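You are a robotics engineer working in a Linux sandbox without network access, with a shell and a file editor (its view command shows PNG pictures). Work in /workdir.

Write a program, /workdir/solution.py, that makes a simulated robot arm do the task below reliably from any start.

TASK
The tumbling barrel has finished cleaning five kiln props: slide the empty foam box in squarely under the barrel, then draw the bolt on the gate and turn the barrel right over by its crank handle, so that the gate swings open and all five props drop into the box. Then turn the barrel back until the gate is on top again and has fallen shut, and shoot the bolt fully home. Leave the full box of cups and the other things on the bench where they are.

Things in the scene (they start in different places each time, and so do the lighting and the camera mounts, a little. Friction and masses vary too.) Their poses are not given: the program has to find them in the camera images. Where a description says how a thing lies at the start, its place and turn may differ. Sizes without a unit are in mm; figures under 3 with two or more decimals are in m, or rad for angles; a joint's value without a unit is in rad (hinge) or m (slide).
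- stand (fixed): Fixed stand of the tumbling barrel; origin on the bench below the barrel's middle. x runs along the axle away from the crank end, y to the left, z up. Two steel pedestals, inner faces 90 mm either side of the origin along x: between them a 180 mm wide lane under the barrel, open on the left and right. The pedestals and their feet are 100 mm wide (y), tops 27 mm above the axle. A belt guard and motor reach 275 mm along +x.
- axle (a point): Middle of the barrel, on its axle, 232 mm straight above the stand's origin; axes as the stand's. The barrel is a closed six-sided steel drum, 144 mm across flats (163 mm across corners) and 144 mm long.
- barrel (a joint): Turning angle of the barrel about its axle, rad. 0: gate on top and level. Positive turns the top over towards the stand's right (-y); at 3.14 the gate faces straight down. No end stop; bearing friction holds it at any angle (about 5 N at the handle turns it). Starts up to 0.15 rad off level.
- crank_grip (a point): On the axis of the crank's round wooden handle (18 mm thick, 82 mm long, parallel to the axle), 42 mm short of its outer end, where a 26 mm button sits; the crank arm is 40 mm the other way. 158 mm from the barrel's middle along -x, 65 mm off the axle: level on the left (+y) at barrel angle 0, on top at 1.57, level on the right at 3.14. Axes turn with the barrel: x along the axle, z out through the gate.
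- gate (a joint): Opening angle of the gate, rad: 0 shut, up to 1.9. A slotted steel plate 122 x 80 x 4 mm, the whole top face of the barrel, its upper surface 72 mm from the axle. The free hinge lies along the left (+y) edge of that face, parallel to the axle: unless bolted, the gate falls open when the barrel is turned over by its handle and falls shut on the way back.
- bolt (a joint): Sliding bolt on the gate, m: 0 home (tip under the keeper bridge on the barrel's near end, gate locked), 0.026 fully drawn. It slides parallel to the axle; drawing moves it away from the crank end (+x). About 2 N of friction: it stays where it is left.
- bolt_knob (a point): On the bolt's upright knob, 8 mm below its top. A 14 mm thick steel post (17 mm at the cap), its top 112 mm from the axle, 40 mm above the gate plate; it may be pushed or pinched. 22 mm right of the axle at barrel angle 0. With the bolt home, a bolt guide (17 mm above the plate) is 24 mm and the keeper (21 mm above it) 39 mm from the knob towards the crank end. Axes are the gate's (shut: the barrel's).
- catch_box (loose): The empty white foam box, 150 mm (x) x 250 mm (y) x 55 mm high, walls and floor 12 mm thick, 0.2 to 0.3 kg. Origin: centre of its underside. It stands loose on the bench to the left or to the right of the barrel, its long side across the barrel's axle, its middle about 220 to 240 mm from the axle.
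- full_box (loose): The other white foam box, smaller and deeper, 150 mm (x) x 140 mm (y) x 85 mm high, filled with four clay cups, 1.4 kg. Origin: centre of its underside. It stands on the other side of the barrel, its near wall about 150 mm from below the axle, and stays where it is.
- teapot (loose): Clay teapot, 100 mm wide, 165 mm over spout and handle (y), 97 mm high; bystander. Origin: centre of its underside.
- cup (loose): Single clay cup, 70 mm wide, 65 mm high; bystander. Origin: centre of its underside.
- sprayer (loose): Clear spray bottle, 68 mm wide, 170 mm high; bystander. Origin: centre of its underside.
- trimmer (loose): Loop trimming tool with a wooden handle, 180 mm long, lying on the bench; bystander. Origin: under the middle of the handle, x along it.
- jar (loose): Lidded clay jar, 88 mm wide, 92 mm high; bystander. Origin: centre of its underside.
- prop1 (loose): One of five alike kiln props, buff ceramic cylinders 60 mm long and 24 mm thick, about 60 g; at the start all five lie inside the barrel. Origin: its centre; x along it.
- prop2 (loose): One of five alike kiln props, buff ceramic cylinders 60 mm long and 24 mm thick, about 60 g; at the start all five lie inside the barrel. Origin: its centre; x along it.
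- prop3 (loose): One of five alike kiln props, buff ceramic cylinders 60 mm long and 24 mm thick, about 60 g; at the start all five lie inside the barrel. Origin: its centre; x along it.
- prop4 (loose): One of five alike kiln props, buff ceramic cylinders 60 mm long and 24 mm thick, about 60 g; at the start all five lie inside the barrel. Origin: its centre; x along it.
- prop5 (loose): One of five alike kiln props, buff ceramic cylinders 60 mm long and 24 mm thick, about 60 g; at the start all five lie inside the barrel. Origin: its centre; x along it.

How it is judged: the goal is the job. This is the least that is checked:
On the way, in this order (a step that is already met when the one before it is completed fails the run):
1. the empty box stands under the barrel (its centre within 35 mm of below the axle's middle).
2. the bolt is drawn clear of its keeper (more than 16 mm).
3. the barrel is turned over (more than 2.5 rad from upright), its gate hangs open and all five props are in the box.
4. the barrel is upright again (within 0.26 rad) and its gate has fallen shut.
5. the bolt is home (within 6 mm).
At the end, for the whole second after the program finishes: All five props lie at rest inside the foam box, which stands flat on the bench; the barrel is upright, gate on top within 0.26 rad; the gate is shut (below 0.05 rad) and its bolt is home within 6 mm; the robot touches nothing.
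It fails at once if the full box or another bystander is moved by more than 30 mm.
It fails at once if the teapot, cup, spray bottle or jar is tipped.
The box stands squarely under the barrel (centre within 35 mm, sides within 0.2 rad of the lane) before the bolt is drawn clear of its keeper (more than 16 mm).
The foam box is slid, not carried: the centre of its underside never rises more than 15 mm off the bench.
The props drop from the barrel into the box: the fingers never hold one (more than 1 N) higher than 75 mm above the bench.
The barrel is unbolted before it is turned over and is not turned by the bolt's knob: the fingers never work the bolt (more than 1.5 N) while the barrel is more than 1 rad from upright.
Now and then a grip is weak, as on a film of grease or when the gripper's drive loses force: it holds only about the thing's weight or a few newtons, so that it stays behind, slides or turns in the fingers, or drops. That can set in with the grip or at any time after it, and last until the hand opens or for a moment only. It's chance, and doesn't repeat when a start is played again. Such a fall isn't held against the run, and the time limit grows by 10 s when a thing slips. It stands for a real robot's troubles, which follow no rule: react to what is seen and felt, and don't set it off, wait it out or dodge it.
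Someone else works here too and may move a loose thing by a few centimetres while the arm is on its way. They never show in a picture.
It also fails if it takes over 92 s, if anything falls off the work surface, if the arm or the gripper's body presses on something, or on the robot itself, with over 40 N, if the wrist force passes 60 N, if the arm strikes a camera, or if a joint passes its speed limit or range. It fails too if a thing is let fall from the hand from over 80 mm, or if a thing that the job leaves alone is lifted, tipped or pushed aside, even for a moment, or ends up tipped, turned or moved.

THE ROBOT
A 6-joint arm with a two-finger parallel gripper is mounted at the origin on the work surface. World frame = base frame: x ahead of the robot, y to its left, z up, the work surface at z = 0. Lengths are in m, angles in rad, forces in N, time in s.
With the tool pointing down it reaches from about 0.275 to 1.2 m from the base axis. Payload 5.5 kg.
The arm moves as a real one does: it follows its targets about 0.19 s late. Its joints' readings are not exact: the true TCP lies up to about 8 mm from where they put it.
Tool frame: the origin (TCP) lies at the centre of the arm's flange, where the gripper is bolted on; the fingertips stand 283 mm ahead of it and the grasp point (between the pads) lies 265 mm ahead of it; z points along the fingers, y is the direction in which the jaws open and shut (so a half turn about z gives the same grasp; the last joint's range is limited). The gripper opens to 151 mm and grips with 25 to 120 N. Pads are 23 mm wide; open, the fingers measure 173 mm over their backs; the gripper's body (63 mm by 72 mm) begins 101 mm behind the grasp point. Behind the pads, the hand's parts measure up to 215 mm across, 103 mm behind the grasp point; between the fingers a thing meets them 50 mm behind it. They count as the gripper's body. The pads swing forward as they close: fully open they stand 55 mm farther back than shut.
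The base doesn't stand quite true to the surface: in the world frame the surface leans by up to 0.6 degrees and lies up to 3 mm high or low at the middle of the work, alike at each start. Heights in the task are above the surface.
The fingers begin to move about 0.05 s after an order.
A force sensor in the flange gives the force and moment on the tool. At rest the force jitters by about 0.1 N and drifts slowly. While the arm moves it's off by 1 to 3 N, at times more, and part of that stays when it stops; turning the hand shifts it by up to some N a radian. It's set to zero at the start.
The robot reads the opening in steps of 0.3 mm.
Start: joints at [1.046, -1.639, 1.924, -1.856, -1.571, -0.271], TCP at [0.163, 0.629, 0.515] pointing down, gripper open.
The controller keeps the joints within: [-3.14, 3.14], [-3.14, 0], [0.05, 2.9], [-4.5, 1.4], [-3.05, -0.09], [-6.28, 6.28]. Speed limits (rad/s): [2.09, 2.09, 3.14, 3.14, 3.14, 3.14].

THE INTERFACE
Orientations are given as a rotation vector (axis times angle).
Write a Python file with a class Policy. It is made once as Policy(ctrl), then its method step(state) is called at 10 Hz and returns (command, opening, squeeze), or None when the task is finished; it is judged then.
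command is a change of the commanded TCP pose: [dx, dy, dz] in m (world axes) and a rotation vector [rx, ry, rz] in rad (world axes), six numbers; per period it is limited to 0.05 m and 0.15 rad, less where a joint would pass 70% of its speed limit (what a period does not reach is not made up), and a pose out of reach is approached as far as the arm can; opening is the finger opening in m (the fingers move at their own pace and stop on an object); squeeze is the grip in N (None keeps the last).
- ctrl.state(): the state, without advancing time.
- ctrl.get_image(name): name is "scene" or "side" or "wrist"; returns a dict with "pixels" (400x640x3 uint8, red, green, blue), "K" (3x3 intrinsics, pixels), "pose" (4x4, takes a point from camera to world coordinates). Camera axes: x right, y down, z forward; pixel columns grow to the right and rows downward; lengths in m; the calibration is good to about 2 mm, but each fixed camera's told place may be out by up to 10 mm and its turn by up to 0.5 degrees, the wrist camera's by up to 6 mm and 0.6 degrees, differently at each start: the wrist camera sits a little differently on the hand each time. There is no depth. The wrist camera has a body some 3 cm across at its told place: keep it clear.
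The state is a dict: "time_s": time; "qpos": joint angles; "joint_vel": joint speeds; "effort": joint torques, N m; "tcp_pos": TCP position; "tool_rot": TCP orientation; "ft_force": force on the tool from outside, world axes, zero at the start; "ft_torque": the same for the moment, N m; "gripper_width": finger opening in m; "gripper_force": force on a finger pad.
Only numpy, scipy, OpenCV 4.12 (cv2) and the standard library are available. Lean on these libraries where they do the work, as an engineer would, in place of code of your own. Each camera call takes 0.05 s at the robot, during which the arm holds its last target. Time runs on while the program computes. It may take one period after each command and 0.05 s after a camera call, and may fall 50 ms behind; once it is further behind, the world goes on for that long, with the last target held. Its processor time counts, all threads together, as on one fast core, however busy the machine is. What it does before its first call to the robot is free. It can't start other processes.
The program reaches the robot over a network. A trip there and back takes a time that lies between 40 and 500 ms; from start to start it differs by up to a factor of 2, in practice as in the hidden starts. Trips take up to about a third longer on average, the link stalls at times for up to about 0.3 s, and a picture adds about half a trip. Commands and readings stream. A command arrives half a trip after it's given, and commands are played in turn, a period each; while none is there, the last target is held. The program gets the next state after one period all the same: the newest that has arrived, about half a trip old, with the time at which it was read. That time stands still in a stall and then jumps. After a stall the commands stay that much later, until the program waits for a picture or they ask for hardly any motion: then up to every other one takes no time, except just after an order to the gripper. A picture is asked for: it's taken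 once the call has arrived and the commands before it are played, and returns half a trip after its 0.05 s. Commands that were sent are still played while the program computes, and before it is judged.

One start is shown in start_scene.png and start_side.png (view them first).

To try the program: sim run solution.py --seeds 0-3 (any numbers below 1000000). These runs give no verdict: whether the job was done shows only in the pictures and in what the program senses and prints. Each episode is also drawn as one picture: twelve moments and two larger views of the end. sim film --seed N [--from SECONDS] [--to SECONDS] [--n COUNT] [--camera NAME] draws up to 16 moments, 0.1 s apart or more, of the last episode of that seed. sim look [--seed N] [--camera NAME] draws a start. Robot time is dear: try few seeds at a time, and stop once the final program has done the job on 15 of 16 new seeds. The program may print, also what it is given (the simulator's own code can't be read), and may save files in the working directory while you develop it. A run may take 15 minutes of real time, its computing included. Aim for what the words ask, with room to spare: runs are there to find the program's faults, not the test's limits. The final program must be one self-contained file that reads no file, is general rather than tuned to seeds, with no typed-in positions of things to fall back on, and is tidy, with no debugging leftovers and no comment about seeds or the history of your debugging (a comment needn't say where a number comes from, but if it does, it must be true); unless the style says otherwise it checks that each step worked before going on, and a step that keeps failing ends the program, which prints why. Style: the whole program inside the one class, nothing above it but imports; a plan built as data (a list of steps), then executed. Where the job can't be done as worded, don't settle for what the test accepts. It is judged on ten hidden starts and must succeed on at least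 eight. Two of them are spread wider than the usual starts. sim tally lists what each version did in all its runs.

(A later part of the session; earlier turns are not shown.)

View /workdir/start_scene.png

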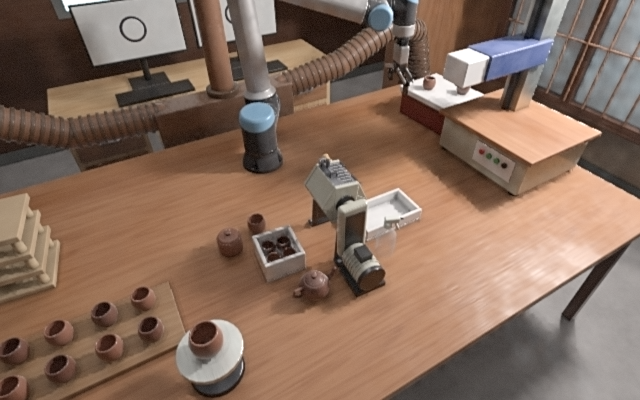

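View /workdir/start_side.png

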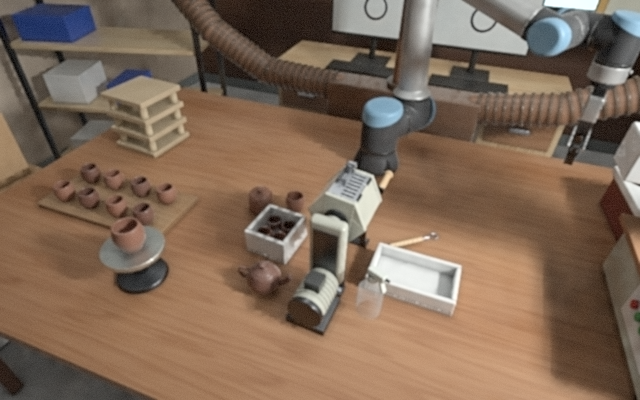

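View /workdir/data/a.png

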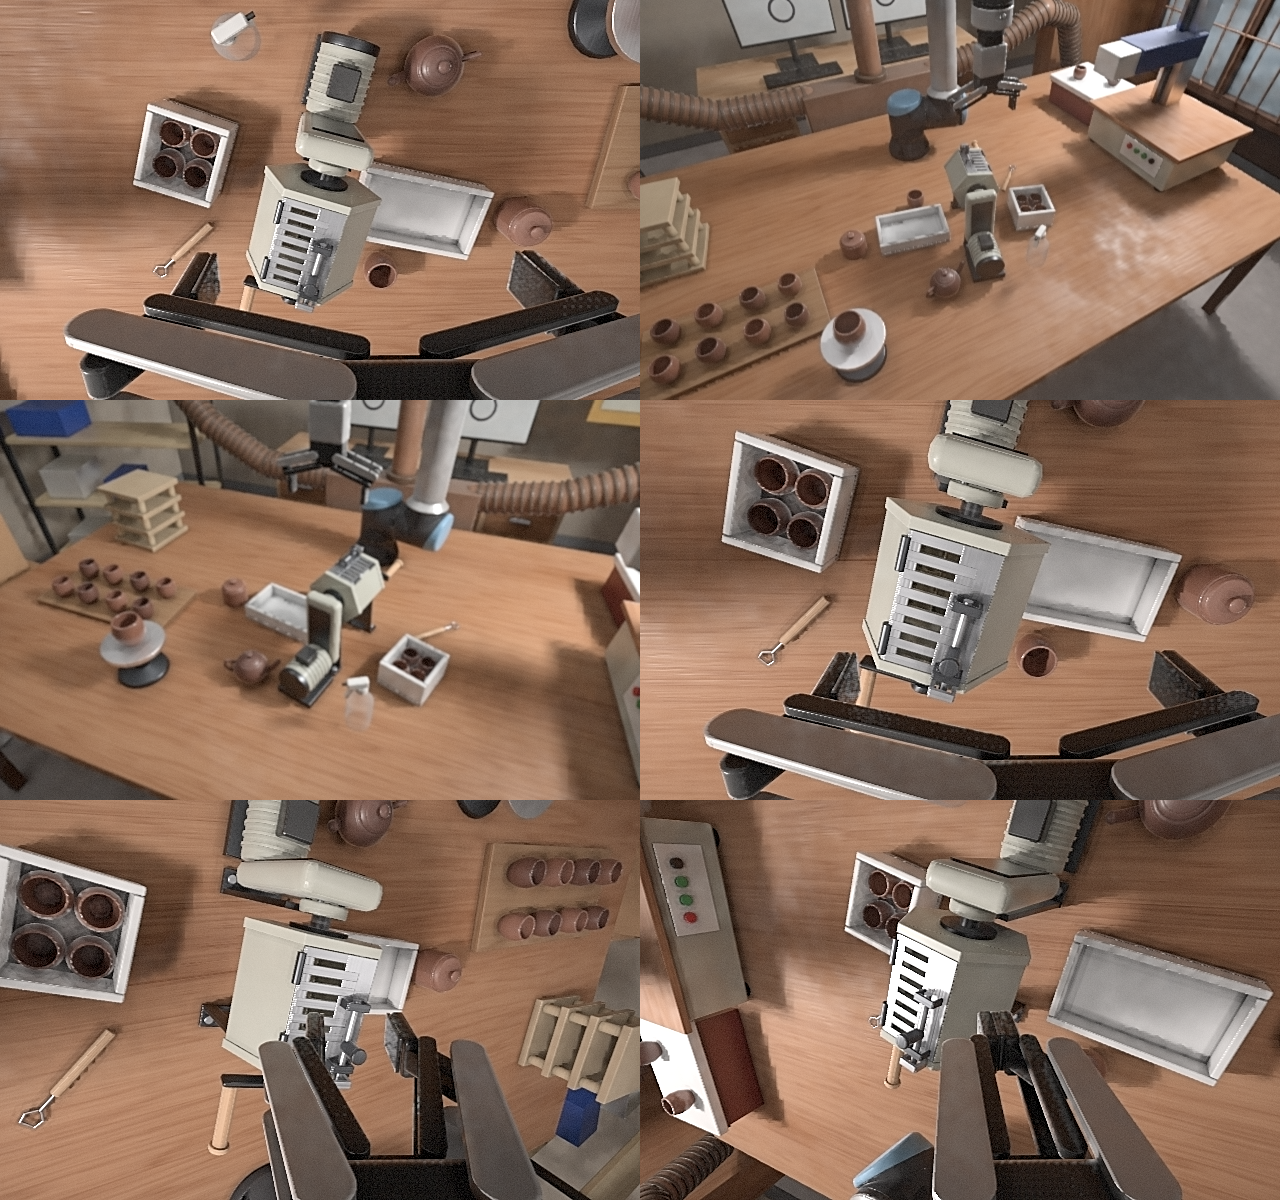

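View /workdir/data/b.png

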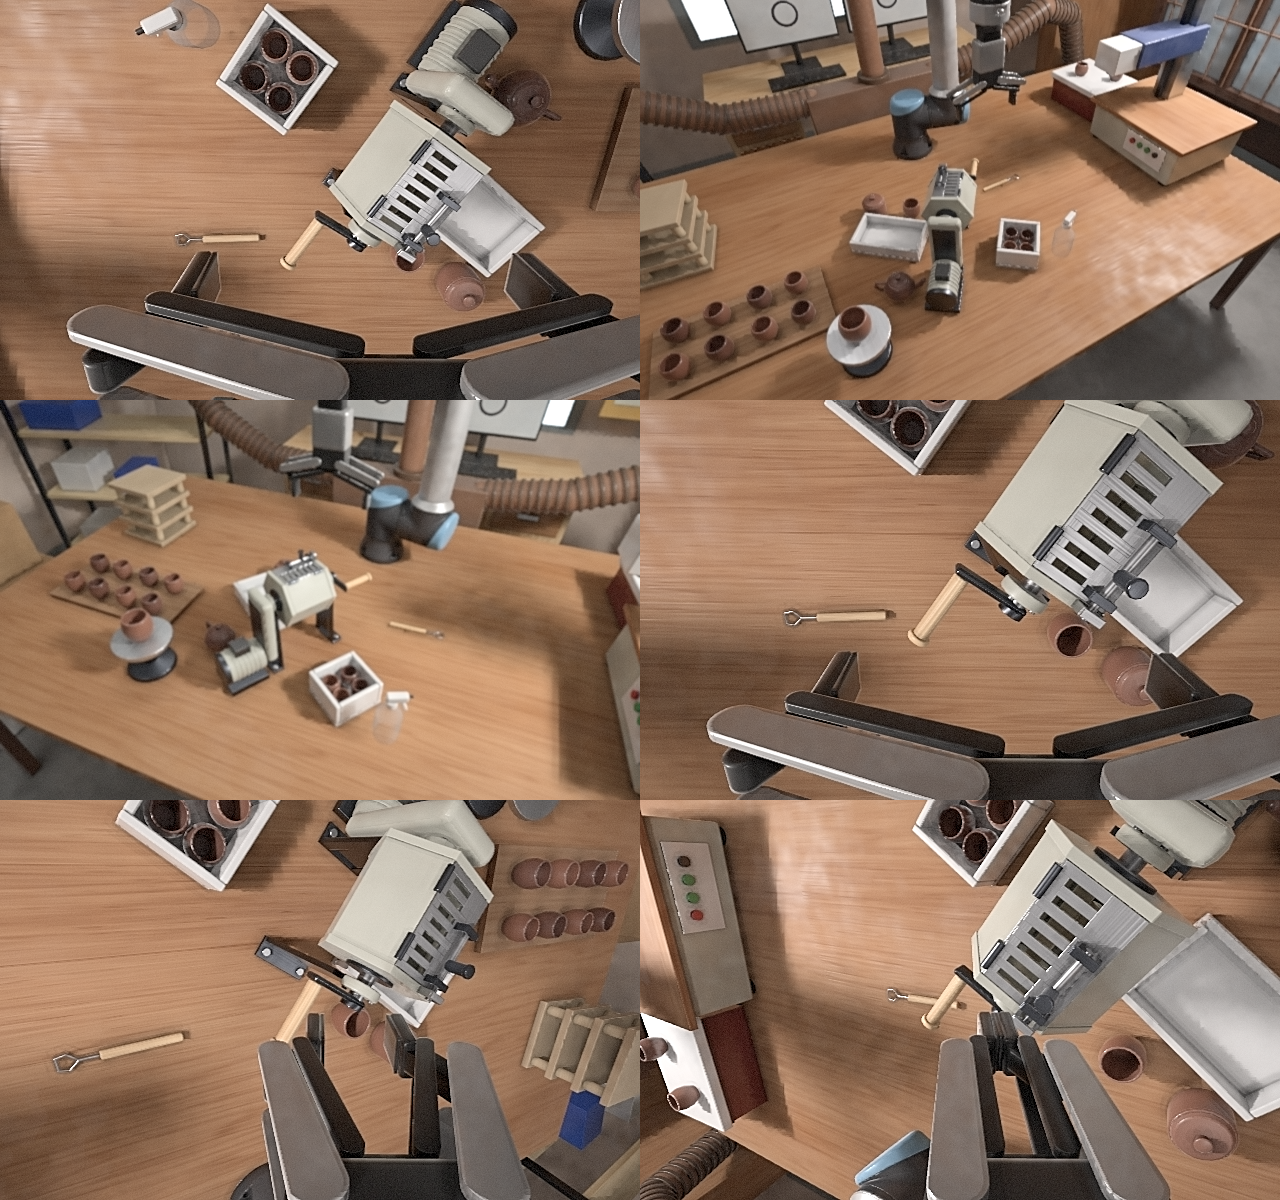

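```bash
cd /workdir; for s in $(seq 3 22); do sim look --seed $s >/dev/null; done; ls pics; python3 - <<'E'
import cv2,numpy as np,pickle
ims=[cv2.imread(f'pics/look_{i}.png')[110:340,170:490] for i in range(5,25)]
for i,m in enumerate(ims): cv2.putText(m,str(i+3),(5,20),0,0.7,(255,255,255),2)
cv2.imwrite('data/a.png',np.vstack([np.hstack(ims[i:i+5]) for i in range(0,20,5)]))
d=pickle.load(open('data/p1_1.pkl','rb')); e=pickle.load(open('data/p1_0.pkl','rb'))
f=lambda im,x,y:cv2.resize(im['pixels'][y:y+260,x:x+260,::-1],None,fx=3,fy=3,interpolation=cv2.INTER_CUBIC)
cv2.imwrite('data/b.png',np.vstack([np.hstack([f(d[3],300,0),f(d[4],245,0)]),np.hstack([f(e[3],190,50),f(d[5],280,0)])]))
E
```

View /workdir/data/a.png

View /workdir/data/b.png

```text
film_2_0.png
film_3_2.png
look_1.png
look_10.png
look_11.png
look_12.png
look_13.png
look_14.png
look_15.png
look_16.png
look_17.png
look_18.png
look_19.png
look_2.png
look_20.png
look_21.png
look_22.png
look_23.png
look_24.png
look_3.png
look_4.png
look_5.png
look_6.png
look_7.png
look_8.png
look_9.png
```

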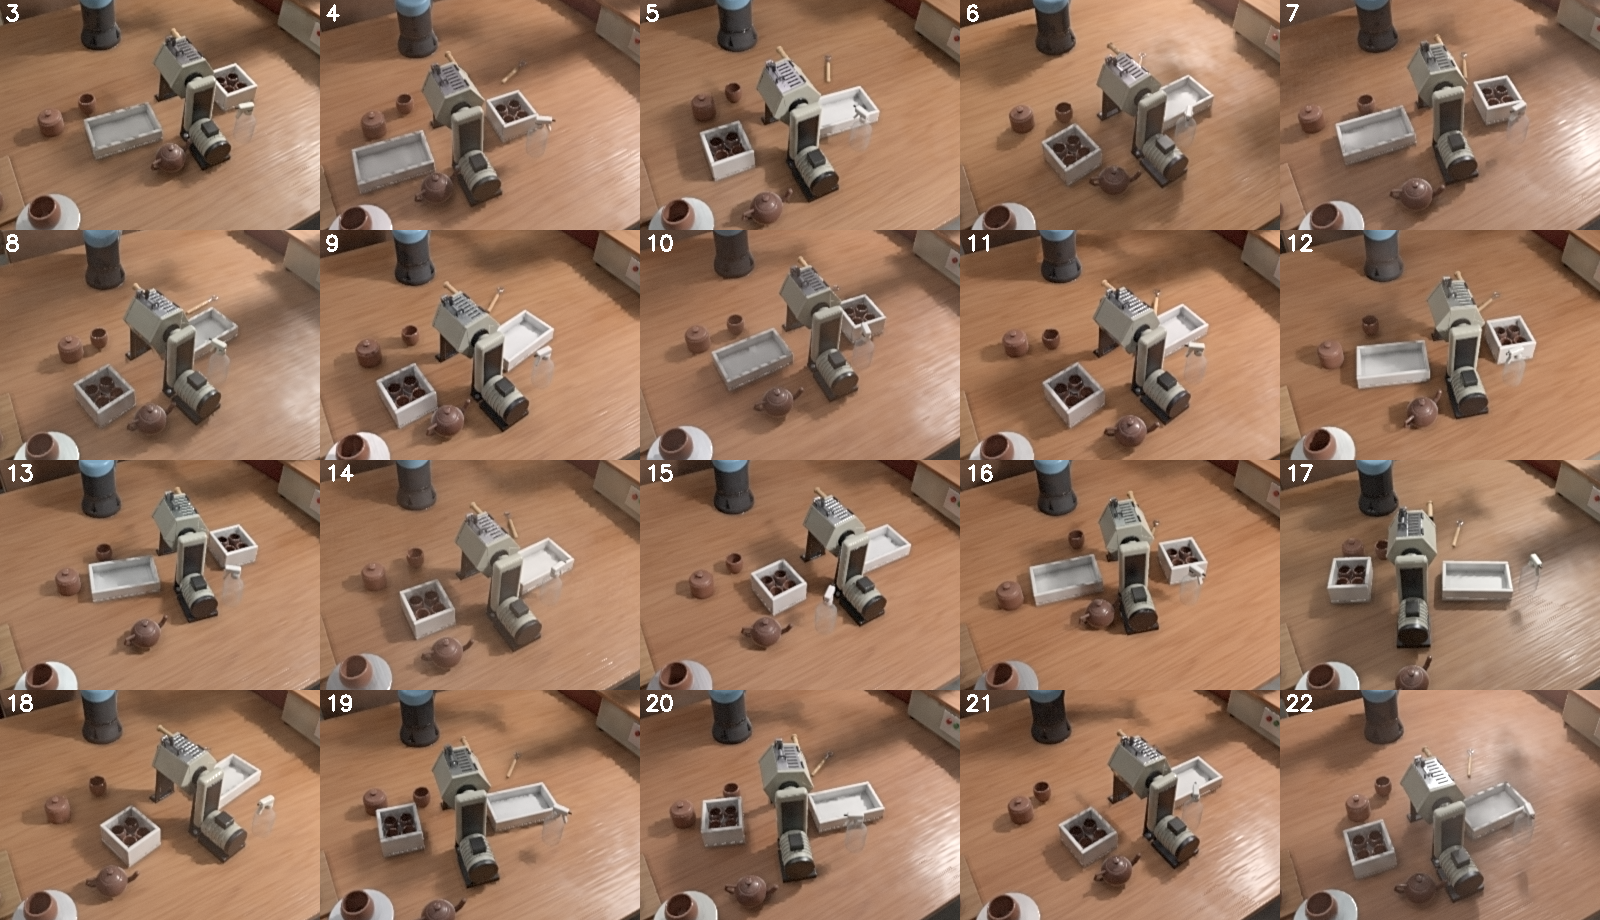

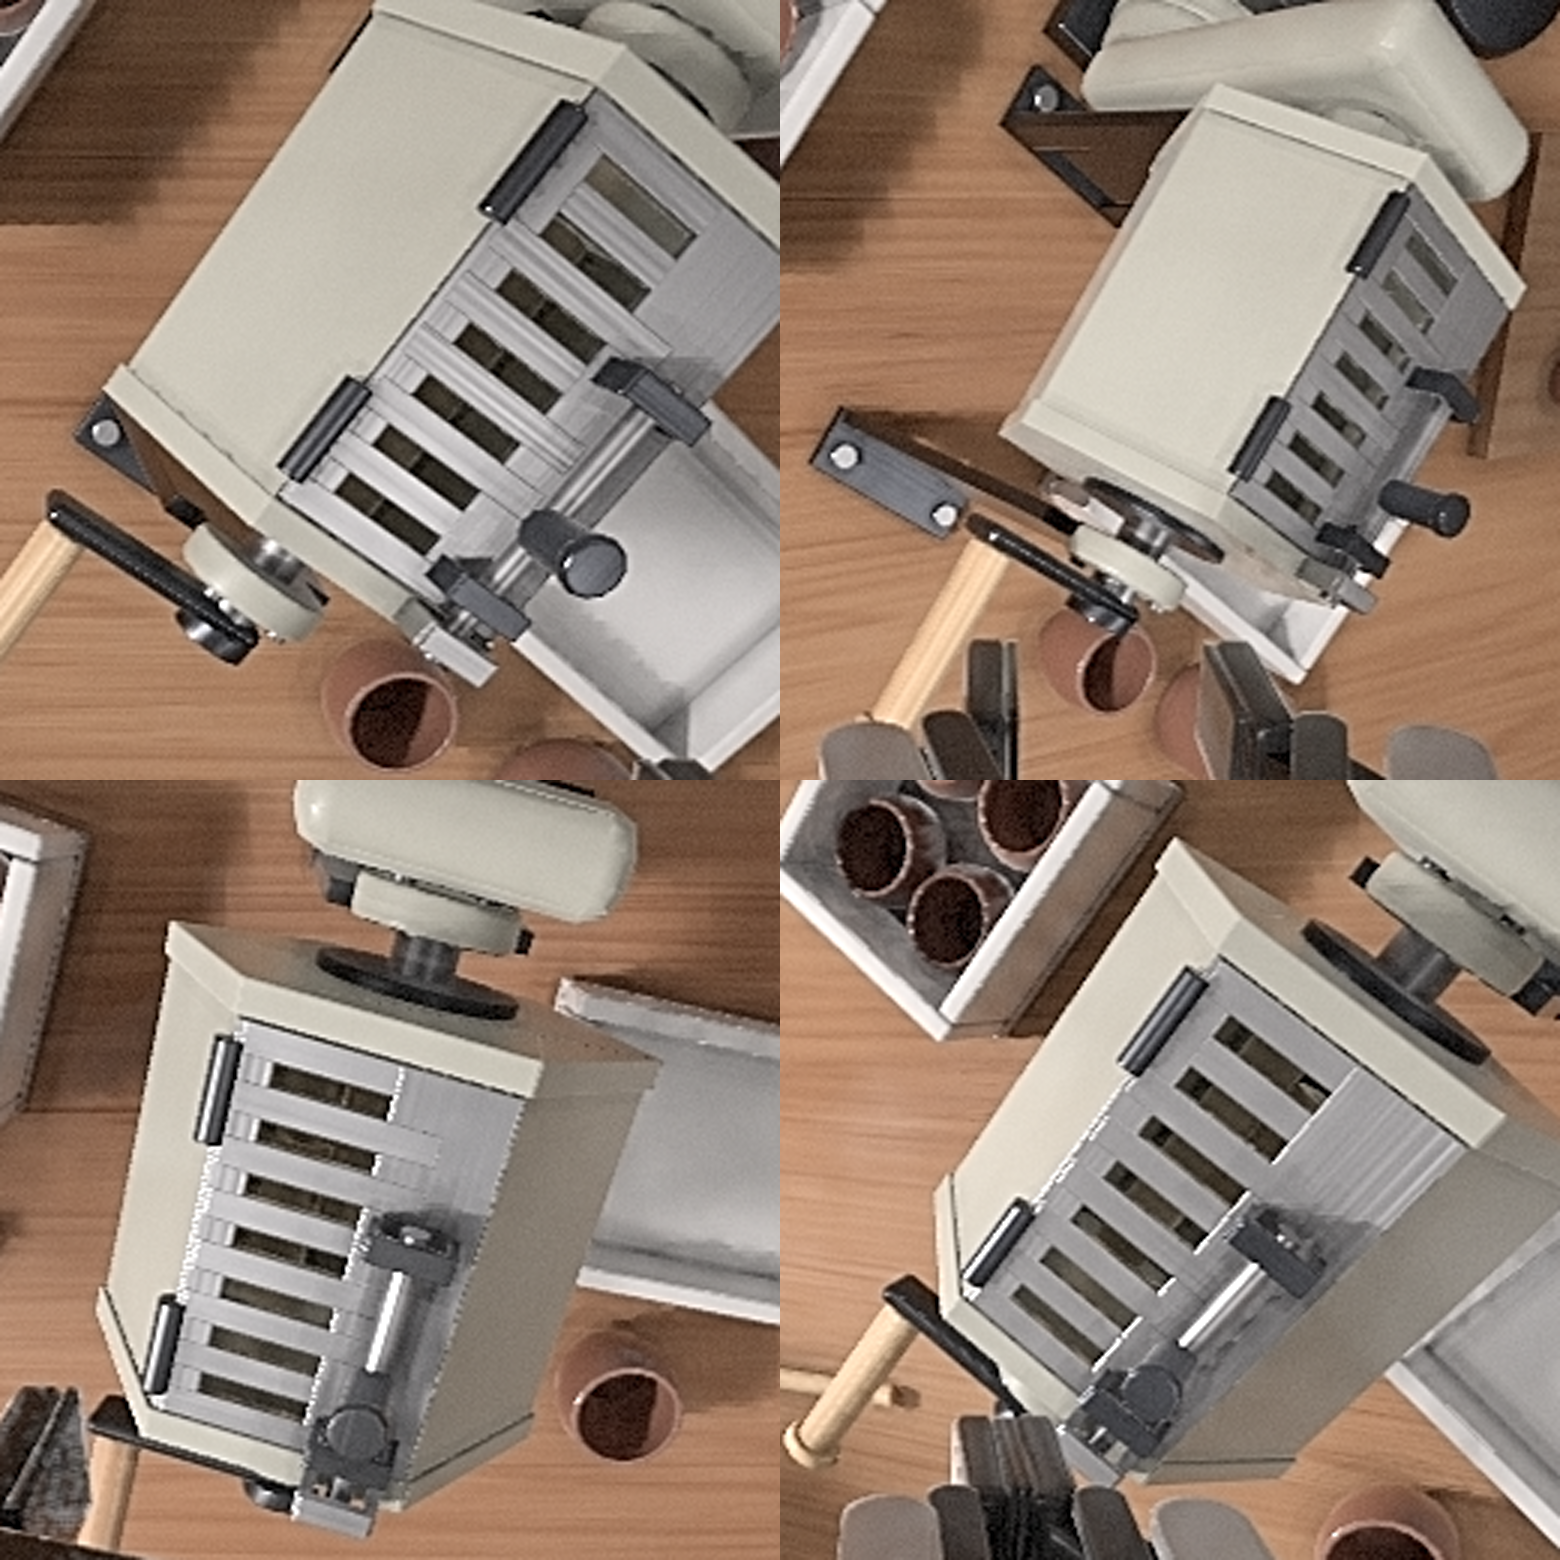

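```bash
cd /workdir; cat > dev/u.py <<'E'
import cv2,numpy as np,pickle
from scipy.spatial.transform import Rotation as R
np.set_printoptions(precision=4,suppress=True,linewidth=160)
def load(n): return pickle.load(open(f'/workdir/data/{n}.pkl','rb'))
def toolT(st):
    T=np.eye(4);T[:3,:3]=R.from_rotvec(st['tool_rot']).as_matrix();T[:3,3]=st['tcp_pos'];return T
def proj(im,P):
    c=(np.asarray(P)-im['pose'][:3,3])@im['pose'][:3,:3]; u=c@im['K'].T; return u[...,:2]/u[...,2:]
def ortho(im,o,ex,ey,w,h,res):
    g=np.mgrid[0:h,0:w]; P=np.array(o)+(g[1]-w/2)[...,None]*res*np.array(ex)+(g[0]-h/2)[...,None]*res*np.array(ey)
    u=proj(im,P).astype(np.float32); return cv2.remap(im['pixels'],u[...,0],u[...,1],cv2.INTER_CUBIC)
E
python3 - <<'E'
import sys; sys.path.insert(0,'dev')
from u import *
rows=[]
for n in ['p1_0','p1_1']:
    d=load(n); r=[]
    for im in d:
        if im['name']=='wrist':
            print(im['K'][[0,0,1],[0,2,2]],(np.linalg.inv(toolT(im['st']))@im['pose'])[:3].ravel(),im['st']['gripper_width'])
            r.append(ortho(im,[0.65,0,0.304],[0,-1,0],[-1,0,0],400,400,0.0008))
    rows.append(np.hstack(r))
f=lambda im,x,y:cv2.resize(im['pixels'][y:y+200,x:x+200],None,fx=2,fy=2,interpolation=cv2.INTER_CUBIC)
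a,b=load('p1_0'),load('p1_1')
rows.append(np.hstack([f(a[4],260,200),f(b[4],260,200),f(a[5],260,200),f(b[5],260,200)]))
cv2.imwrite('data/a.png',np.vstack(rows)[...,::-1])
E
```

View /workdir/data/a.png

```text
[369.0952 314.8284 203.611 ] [ 0.0007 -0.9351 -0.3545  0.0972  1.      0.0006  0.0005 -0.0254 -0.0002 -0.3545  0.9351  0.0592] 0.150822
[369.0952 314.8284 203.611 ] [ 0.0007 -0.9351 -0.3545  0.0972  1.      0.0006  0.0005 -0.0254 -0.0002 -0.3545  0.9351  0.0592] 0.150822
[369.0952 314.8284 203.611 ] [ 0.0007 -0.9351 -0.3545  0.0972  1.      0.0006  0.0005 -0.0254 -0.0002 -0.3545  0.9351  0.0592] 0.039900000000000005
[369.0952 314.8284 203.611 ] [ 0.0007 -0.9351 -0.3545  0.0972  1.      0.0006  0.0005 -0.0254 -0.0002 -0.3545  0.9351  0.0592] 0.0
[369.0952 314.8284 203.611 ] [ 0.0007 -0.9351 -0.3545  0.0972  1.      0.0006  0.0005 -0.0254 -0.0002 -0.3545  0.9351  0.0592] 0.150822
[369.0952 314.8284 203.611 ] [ 0.0007 -0.9351 -0.3545  0.0972  1.      0.0006  0.0005 -0.0254 -0.0002 -0.3545  0.9351  0.0592] 0.150822
[369.0952 314.8284 203.611 ] [ 0.0007 -0.9351 -0.3545  0.0972  1.      0.0006  0.0005 -0.0254 -0.0002 -0.3545  0.9351  0.0592] 0.039900000000000005
[369.0952 314.8284 203.611 ] [ 0.0007 -0.9351 -0.3545  0.0972  1.      0.0006  0.0005 -0.0254 -0.0003 -0.3545  0.9351  0.0592] 0.0
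```

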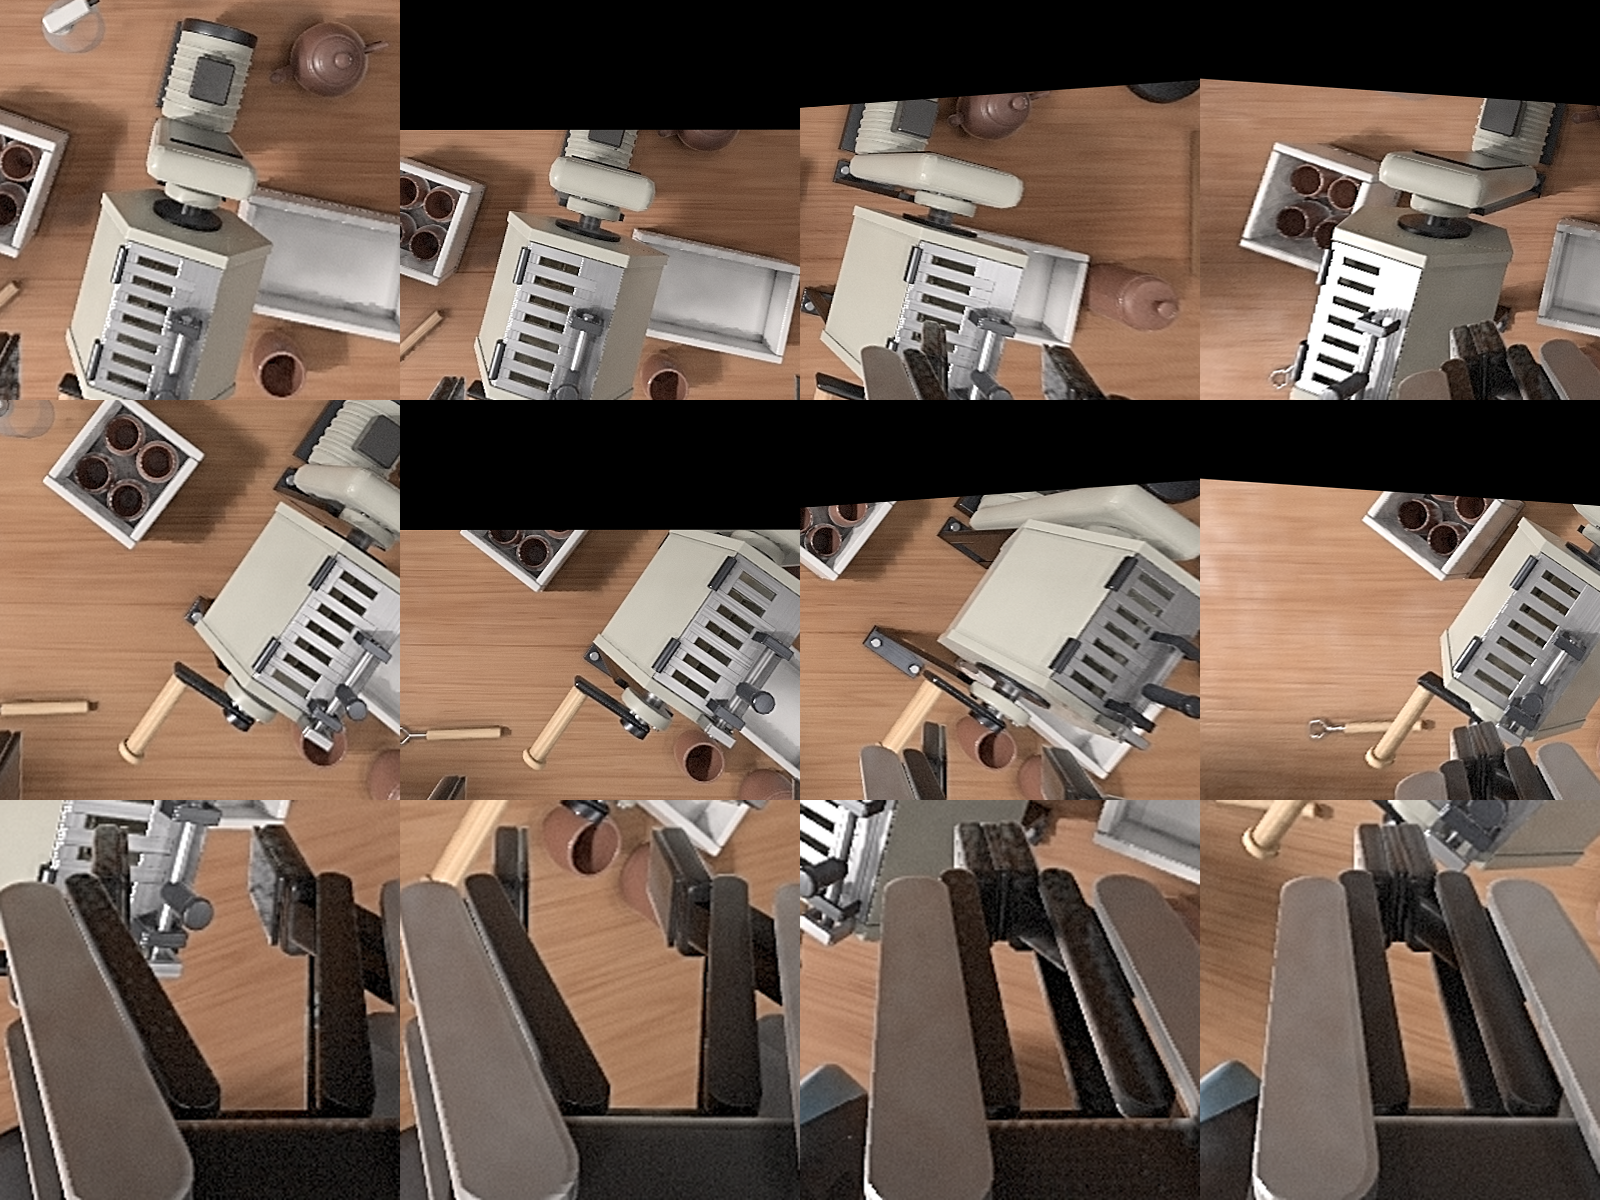

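```bash
cd /workdir; python3 - <<'E'
import sys; sys.path.insert(0,'dev')
from u import *
r=[]
for n,(x,y,a) in [('p1_0',(0.551,0.028,-0.185)),('p1_1',(0.616,-0.098,-0.61))]:
    d=load(n); im=d[3]
    ex=np.array([np.cos(a),np.sin(a),0]);ey=np.array([-np.sin(a),np.cos(a),0])
    o=ortho(im,[x,y,0.304],-ey,-ex,800,900,0.0002).copy()
    for k in range(0,900,50): cv2.line(o,(0,k),(800,k),(0,255,0) if k==450 else (0,120,255),1); cv2.line(o,(k,0),(k,900),(0,255,0) if k==400 else (0,120,255),1)
    r.append(o)
cv2.imwrite('data/a.png',np.hstack(r)[...,::-1])
E
```

View /workdir/data/a.png

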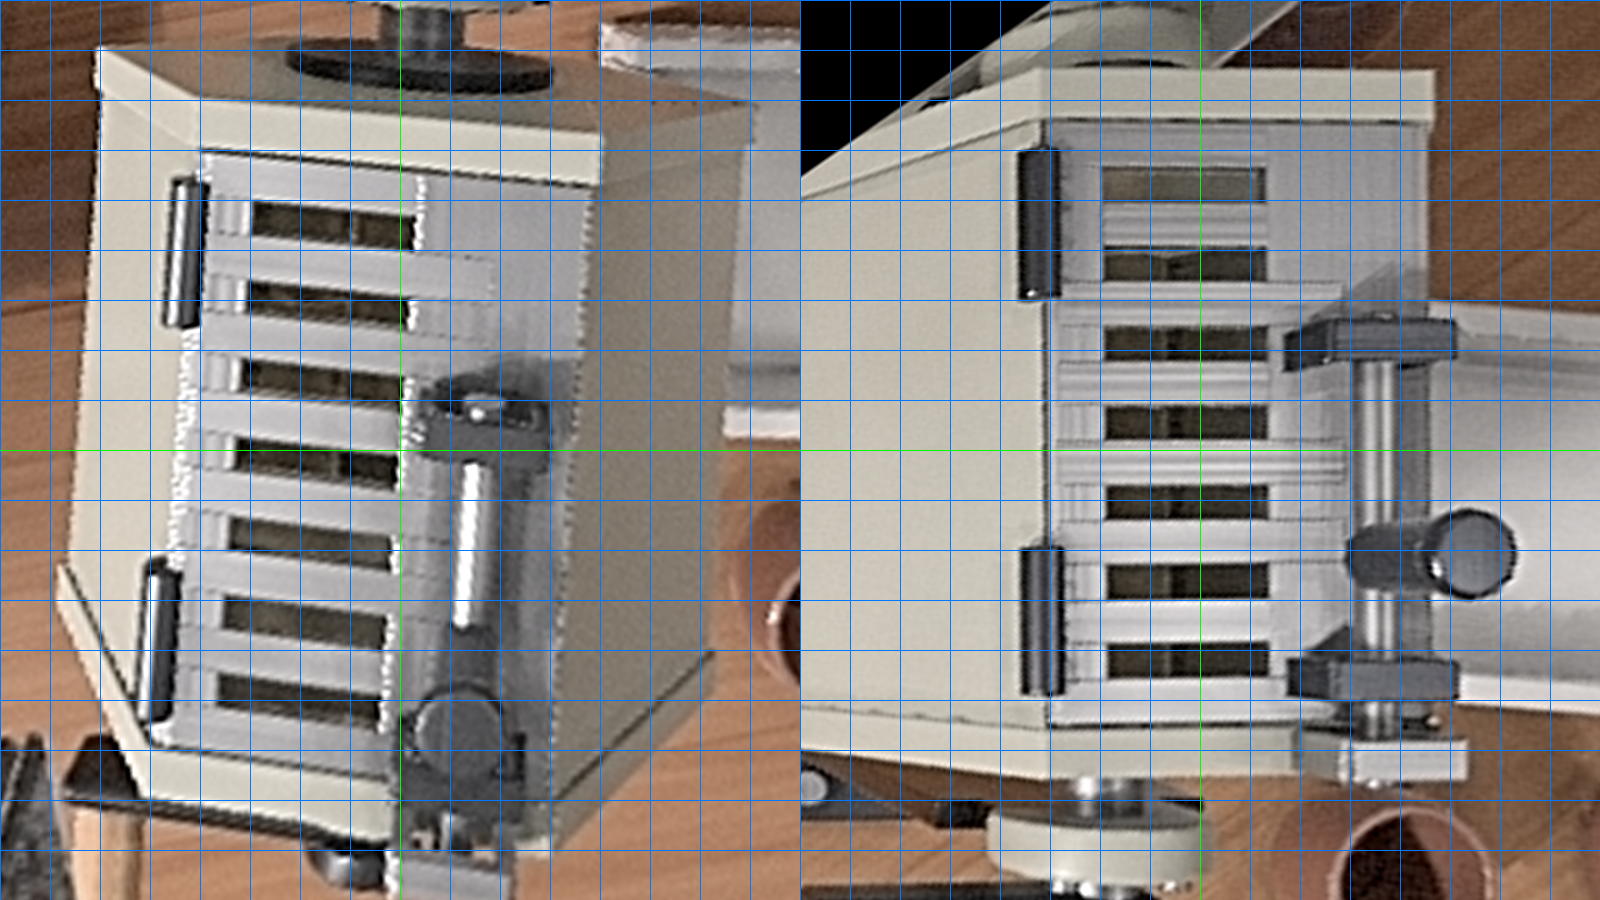

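```bash
cd /workdir; for s in $(seq 0 23); do p=$(sim look --seed $s --camera wrist | awk '{print $2}'); mv $p data/w$s.png; done; python3 - <<'E'
import cv2,numpy as np
r=[]
for s in range(24):
    m=cv2.imread(f'data/w{s}.png')
    a=cv2.resize(np.hstack([m[235:315,175:235],m[235:315,500:560]]),None,fx=2.2,fy=2.2,interpolation=cv2.INTER_CUBIC)
    cv2.line(a,(0,40),(264,40),(0,255,0));cv2.line(a,(88,0),(88,176),(0,255,0));cv2.line(a,(167,0),(167,176),(0,255,0))
    r.append(a)
a=np.vstack([np.hstack(r[i:i+6]) for i in range(0,24,6)])
b=cv2.resize(cv2.imread('data/w3.png')[220:],(a.shape[1],445),interpolation=cv2.INTER_CUBIC)
cv2.imwrite('data/a.png',np.vstack([a,b]))
E
```

View /workdir/data/a.png

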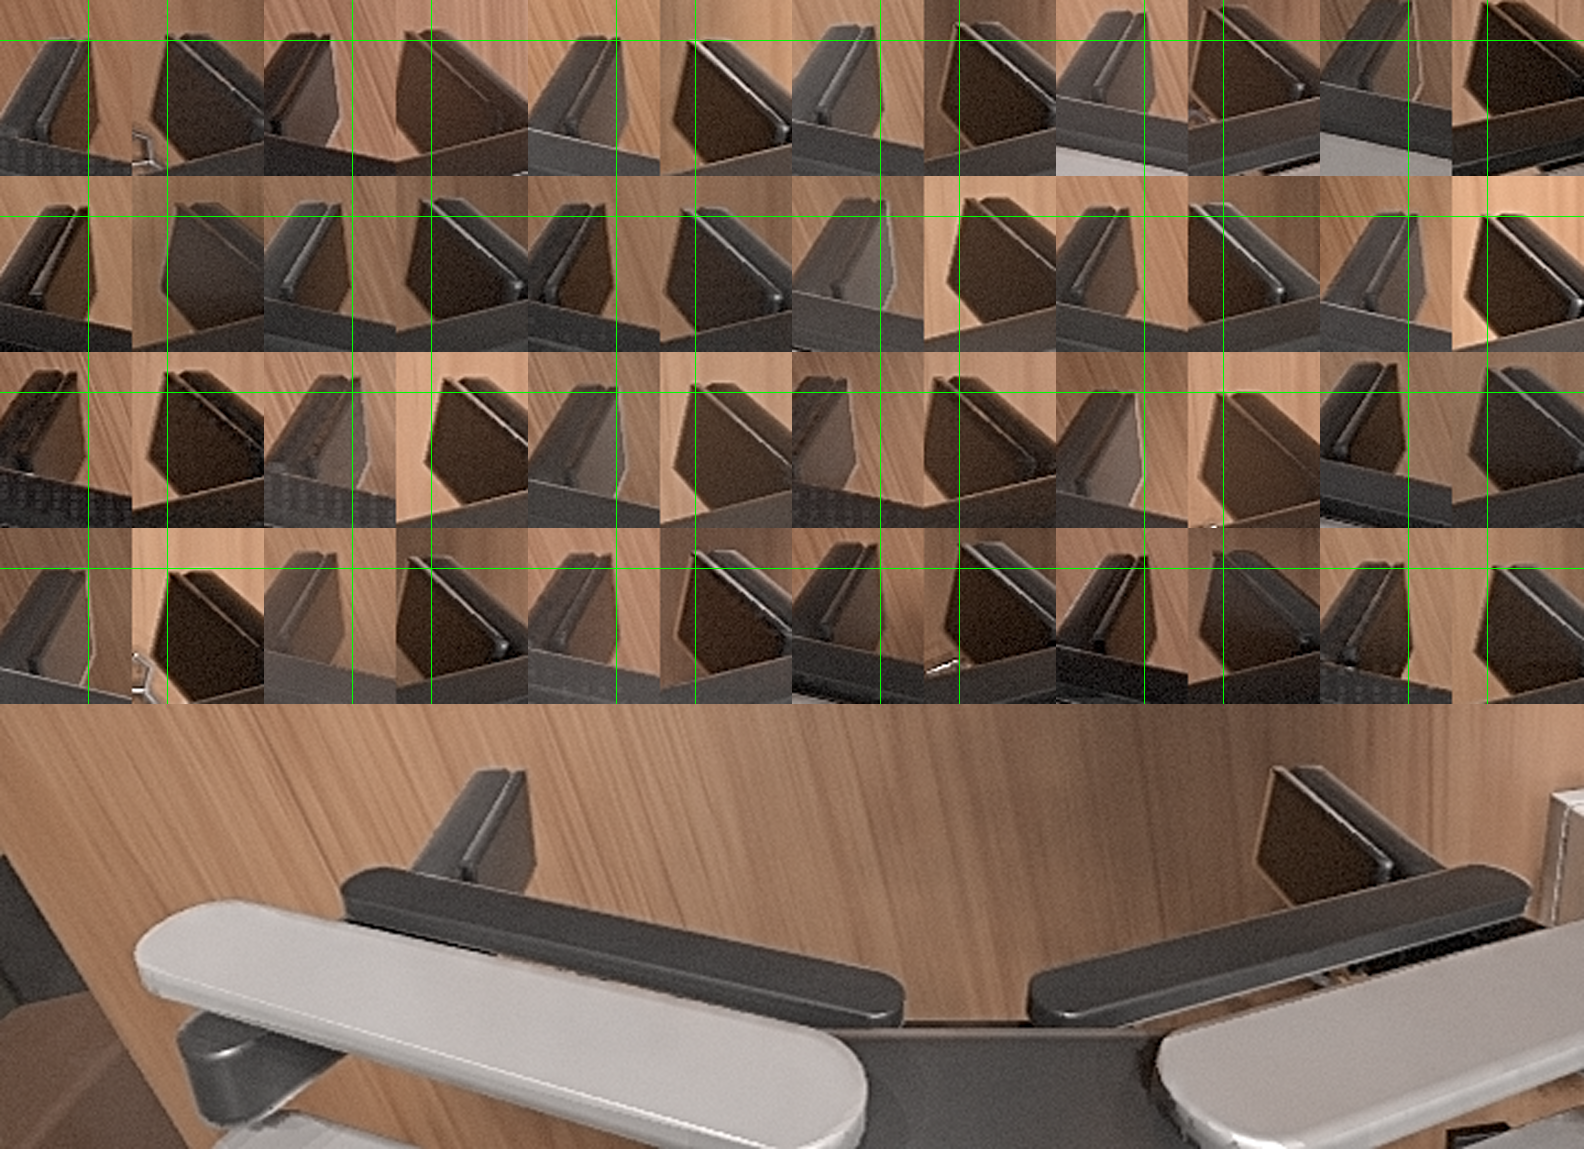

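```bash
cd /workdir; cat > dev/kin.py <<'E'
from u import *
d=[0.1807,0,0,0.17415,0.11985,0.11655];a=[0,-0.6127,-0.57155,0,0,0];al=[np.pi/2,0,0,np.pi/2,-np.pi/2,0]
def frames(q):
    T=np.diag([-1.,-1,1,1]);F=[T]
    for i in range(6):
        c,s,ca,sa=np.cos(q[i]),np.sin(q[i]),np.cos(al[i]),np.sin(al[i])
        T=T@np.array([[c,-s*ca,s*sa,a[i]*c],[s,c*ca,-c*sa,a[i]*s],[0,sa,ca,d[i]],[0,0,0,1]]);F.append(T)
    return F
Q0=np.array([1.046,-1.6387,1.9242,-1.8563,-1.5708,-0.271])
T0=np.eye(4);T0[:3,:3]=R.from_rotvec([2.4847,1.9224,0]).as_matrix()
OFF=frames(Q0)[6][:3,:3].T@T0[:3,:3]
def ik(p,Rm,q):
    q=q.copy()
    for _ in range(40):
        F=frames(q);e=np.r_[p-F[6][:3,3],R.from_matrix(Rm@(F[6][:3,:3]@OFF).T).as_rotvec()]
        if np.abs(e).max()<1e-5: return q
        J=np.array([np.r_[np.cross(f[:3,2],F[6][:3,3]-f[:3,3]),f[:3,2]] for f in F[:6]]).T
        dq=np.linalg.solve(J.T@J+1e-5*np.eye(6),J.T@e); q+=dq*min(1,0.3/np.abs(dq).max())
    return q*np.nan
def segd(a,b,c,d):
    t=np.linspace(0,1,15)[:,None];return np.linalg.norm((a+t*(b-a))[:,None]-(c+t*(d-c))[None],axis=2).min()
def clear(q):
    F=frames(q);n=F[1][:3,2];o=[f[:3,3] for f in F];z=F[6][:3,2]
    up=(o[1]+0.176*n,o[2]+0.176*n);base=(o[0],o[1]+[0,0,0.03]);fore=(o[2]+0.039*n,o[3]+0.039*n)
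    w=[(o[3],o[4]),(o[4],o[5]+0.05*F[4][:3,2]),(o[5]-0.05*z,o[6]+0.2*z)]
    return min([segd(*u,*v)-0.06-0.05 for u in (up,) for v in w]+[segd(*base,*v)-0.085-0.05 for v in w]+[segd(*fore,o[6],o[6]+0.2*z)-0.09])
if __name__=='__main__':
    print(frames(Q0)[6][:3,3],OFF)
    D=R.from_rotvec([np.pi,0,0])
    for k,pitch in [(2/3,0),(2/3,0.3),(0.55,0.3)]:
      print(k,pitch)
      for x,y,yaw in [(x,y,w) for x in (0.52,0.68) for y in (-0.12,0.12) for w in (-0.7,0,0.7)]:
        S=R.from_rotvec([0,0,yaw]);out=[]
        def pose(t):
            Rr=S*R.from_rotvec([k*(t-np.pi/2),0,0])*R.from_rotvec([0,pitch,0])*D
            return np.array([x,y,0.232])+S.apply([-0.158,0.065*np.cos(t),0.065*np.sin(t)])-Rr.apply([0,0,0.263]),Rr.as_matrix()
        qm=ik(*pose(np.pi/2),np.array([-0.3,-1.8,2.1,-1.9,-1.57,-0.3]));sp=0;cl=9;qs=[]
        for ts in (np.arange(np.pi/2,-0.2,-0.1),np.arange(np.pi/2,3.4,0.1)):
            q=qm
            for t in ts:
                qn=ik(*pose(t),q);sp=max(sp,(np.abs(qn-q)/0.1/(0.7*np.array([2.09,2.09,3.14,3.14,3.14,3.14]))).max());q=qn;qs.append(q)
                if np.isnan(q).any(): break
                cl=min(cl,clear(q))
        qs=np.array(qs);print(x,y,yaw,'maxw %.2f clear %.3f'%(1/sp,cl),qs.min(0).round(1),qs.max(0).round(1))
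E
cd dev; python3 kin.py
```

```text
[0.1633 0.6296 0.5145] [[ 0.  1.  0.]
 [-1.  0.  0.]
 [ 0. -0.  1.]]
0.6666666666666666 0
0.52 -0.12 -0.7 maxw 1.43 clear 0.069 [-1.7 -2.3  1.9 -1.6 -2.2 -1.3] [ 0.2 -1.3  2.5 -1.  -1.   1.2]
0.52 -0.12 0 maxw 1.72 clear 0.047 [-1.2 -2.2  2.  -1.8 -2.6 -1.5] [ 0.3 -1.4  2.4 -1.  -1.3  0.6]
0.52 -0.12 0.7 maxw 1.27 clear 0.063 [nan nan nan nan nan nan] [nan nan nan nan nan nan]
0.52 0.12 -0.7 maxw 0.60 clear 0.045 [nan nan nan nan nan nan] [nan nan nan nan nan nan]
0.52 0.12 0 maxw 1.57 clear 0.066 [-1.1 -2.2  2.  -1.6 -2.3 -1.4] [ 0.7 -1.5  2.3 -1.  -1.1  1.1]
0.52 0.12 0.7 maxw 1.78 clear 0.043 [-0.7 -2.3  1.8 -2.3 -2.7 -1.5] [ 0.7 -1.3  2.7 -0.9 -1.4 -0.1]
0.68 -0.12 -0.7 maxw 2.21 clear 0.075 [-1.3 -2.   1.5 -1.8 -2.2 -1. ] [ 0.1 -1.1  2.4 -1.  -0.7  1.2]
0.68 -0.12 0 maxw 2.50 clear 0.045 [-1.  -1.9  1.8 -2.  -2.7 -1.4] [ 0.2 -1.3  2.2 -1.  -1.1  0.5]
0.68 -0.12 0.7 maxw 0.99 clear 0.075 [-0.8 -2.1  1.2 -3.7 -2.1 -1.5] [-0.3 -0.9  2.8 -0.7 -1.5 -1.3]
0.68 0.12 -0.7 maxw 1.63 clear 0.092 [-0.9 -2.3  1.3 -2.  -2.  -0.6] [ 0.4 -0.9  2.7 -0.8 -0.4  1.4]
0.68 0.12 0 maxw 2.34 clear 0.058 [-0.8 -1.9  1.9 -1.7 -2.4 -1.2] [ 0.6 -1.3  2.1 -1.1 -0.9  1. ]
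0.68 0.12 0.7 maxw 1.64 clear 0.047 [-0.5 -2.   1.5 -3.  -2.6 -1.5] [ 0.4 -1.1  2.6 -0.8 -1.3 -0.5]
0.6666666666666666 0.3
0.52 -0.12 -0.7 maxw 2.06 clear 0.090 [-1.4 -2.   1.8 -1.4 -2.  -1.3] [ 0.  -1.2  2.3 -1.  -1.1  1.2]
0.52 -0.12 0 maxw 2.25 clear 0.056 [-1.1 -2.   1.9 -1.5 -2.5 -1.4] [ 0.2 -1.3  2.2 -0.9 -1.4  0.8]
0.52 -0.12 0.7 maxw 0.89 clear 0.019 [-0.8 -2.3  1.5 -3.3 -2.5 -1.5] [-0.1 -1.1  2.9 -0.8 -1.8 -1. ]
0.52 0.12 -0.7 maxw 1.66 clear 0.047 [-1.3 -2.4  1.5 -1.5 -1.8 -1.2] [ 0.3 -1.1  2.6 -0.8 -0.9  1.4]
0.52 0.12 0 maxw 2.19 clear 0.078 [-0.9 -2.   1.9 -1.4 -2.2 -1.3] [ 0.6 -1.4  2.2 -1.  -1.2  1.1]
0.52 0.12 0.7 maxw 2.02 clear 0.046 [-0.5 -2.1  1.7 -1.8 -2.6 -1.4] [ 0.6 -1.2  2.4 -0.9 -1.5  0.5]
0.68 -0.12 -0.7 maxw 2.67 clear 0.090 [-1.1 -1.8  1.4 -1.5 -2.  -1.1] [ 0.  -1.   2.2 -0.9 -0.8  1.2]
0.68 -0.12 0 maxw 2.32 clear 0.054 [-0.9 -1.7  1.6 -1.6 -2.5 -1.3] [ 0.2 -1.1  2.  -0.9 -1.2  0.8]
0.68 -0.12 0.7 maxw 1.18 clear 0.052 [-0.6 -1.9  1.1 -3.4 -2.6 -1.5] [-0.1 -0.8  2.6 -0.7 -1.7 -0.9]
0.68 0.12 -0.7 maxw 1.89 clear 0.108 [-0.8 -2.   1.2 -1.7 -1.8 -0.8] [ 0.3 -0.9  2.5 -0.7 -0.6  1.3]
0.68 0.12 0 maxw 2.97 clear 0.071 [-0.7 -1.7  1.7 -1.4 -2.3 -1.2] [ 0.5 -1.2  1.9 -1.  -1.   1.1]
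0.68 0.12 0.7 maxw 3.14 clear 0.042 [-0.4 -1.8  1.4 -2.1 -2.7 -1.4] [ 0.5 -1.   2.3 -0.8 -1.5  0.1]
0.55 0.3
0.52 -0.12 -0.7 maxw 2.40 clear 0.094 [-1.4 -2.   1.8 -1.4 -2.  -1.1] [ 0.  -1.4  2.3 -1.1 -1.1  1.1]
0.52 -0.12 0 maxw 2.76 clear 0.063 [-1.1 -2.   1.9 -1.5 -2.4 -1.3] [ 0.1 -1.4  2.2 -1.  -1.4  0.5]
0.52 -0.12 0.7 maxw 1.69 clear 0.065 [-0.7 -2.3  1.6 -2.8 -2.4 -1.5] [-0.2 -1.2  2.8 -1.  -1.8 -1. ]
0.52 0.12 -0.7 maxw 2.00 clear 0.079 [-1.2 -2.4  1.6 -1.5 -1.7 -0.9] [ 0.3 -1.2  2.5 -0.9 -0.9  1.3]
0.52 0.12 0 maxw 2.54 clear 0.083 [-0.8 -2.   1.9 -1.4 -2.1 -1.2] [ 0.5 -1.5  2.2 -1.1 -1.2  0.9]
0.52 0.12 0.7 maxw 2.93 clear 0.055 [-0.5 -2.1  1.8 -1.8 -2.5 -1.4] [ 0.6 -1.3  2.4 -1.  -1.6  0.2]
0.68 -0.12 -0.7 maxw 3.34 clear 0.094 [-1.1 -1.8  1.5 -1.5 -2.  -0.8] [ 0.  -1.1  2.2 -1.  -0.9  1.1]
0.68 -0.12 0 maxw 3.45 clear 0.062 [-0.9 -1.7  1.7 -1.6 -2.4 -1.2] [ 0.1 -1.2  2.  -1.  -1.3  0.5]
0.68 -0.12 0.7 maxw 1.82 clear 0.062 [-0.6 -1.9  1.2 -2.9 -2.4 -1.4] [-0.1 -1.   2.5 -0.8 -1.7 -0.9]
0.68 0.12 -0.7 maxw 2.78 clear 0.110 [-0.7 -2.   1.3 -1.7 -1.8 -0.5] [ 0.3 -1.   2.4 -0.9 -0.7  1.2]
0.68 0.12 0 maxw 3.45 clear 0.077 [-0.6 -1.7  1.7 -1.4 -2.2 -1. ] [ 0.4 -1.3  1.9 -1.1 -1.1  0.8]
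0.68 0.12 0.7 maxw 4.17 clear 0.053 [-0.4 -1.8  1.4 -2.1 -2.5 -1.3] [ 0.4 -1.1  2.3 -0.9 -1.5 -0.1]
```

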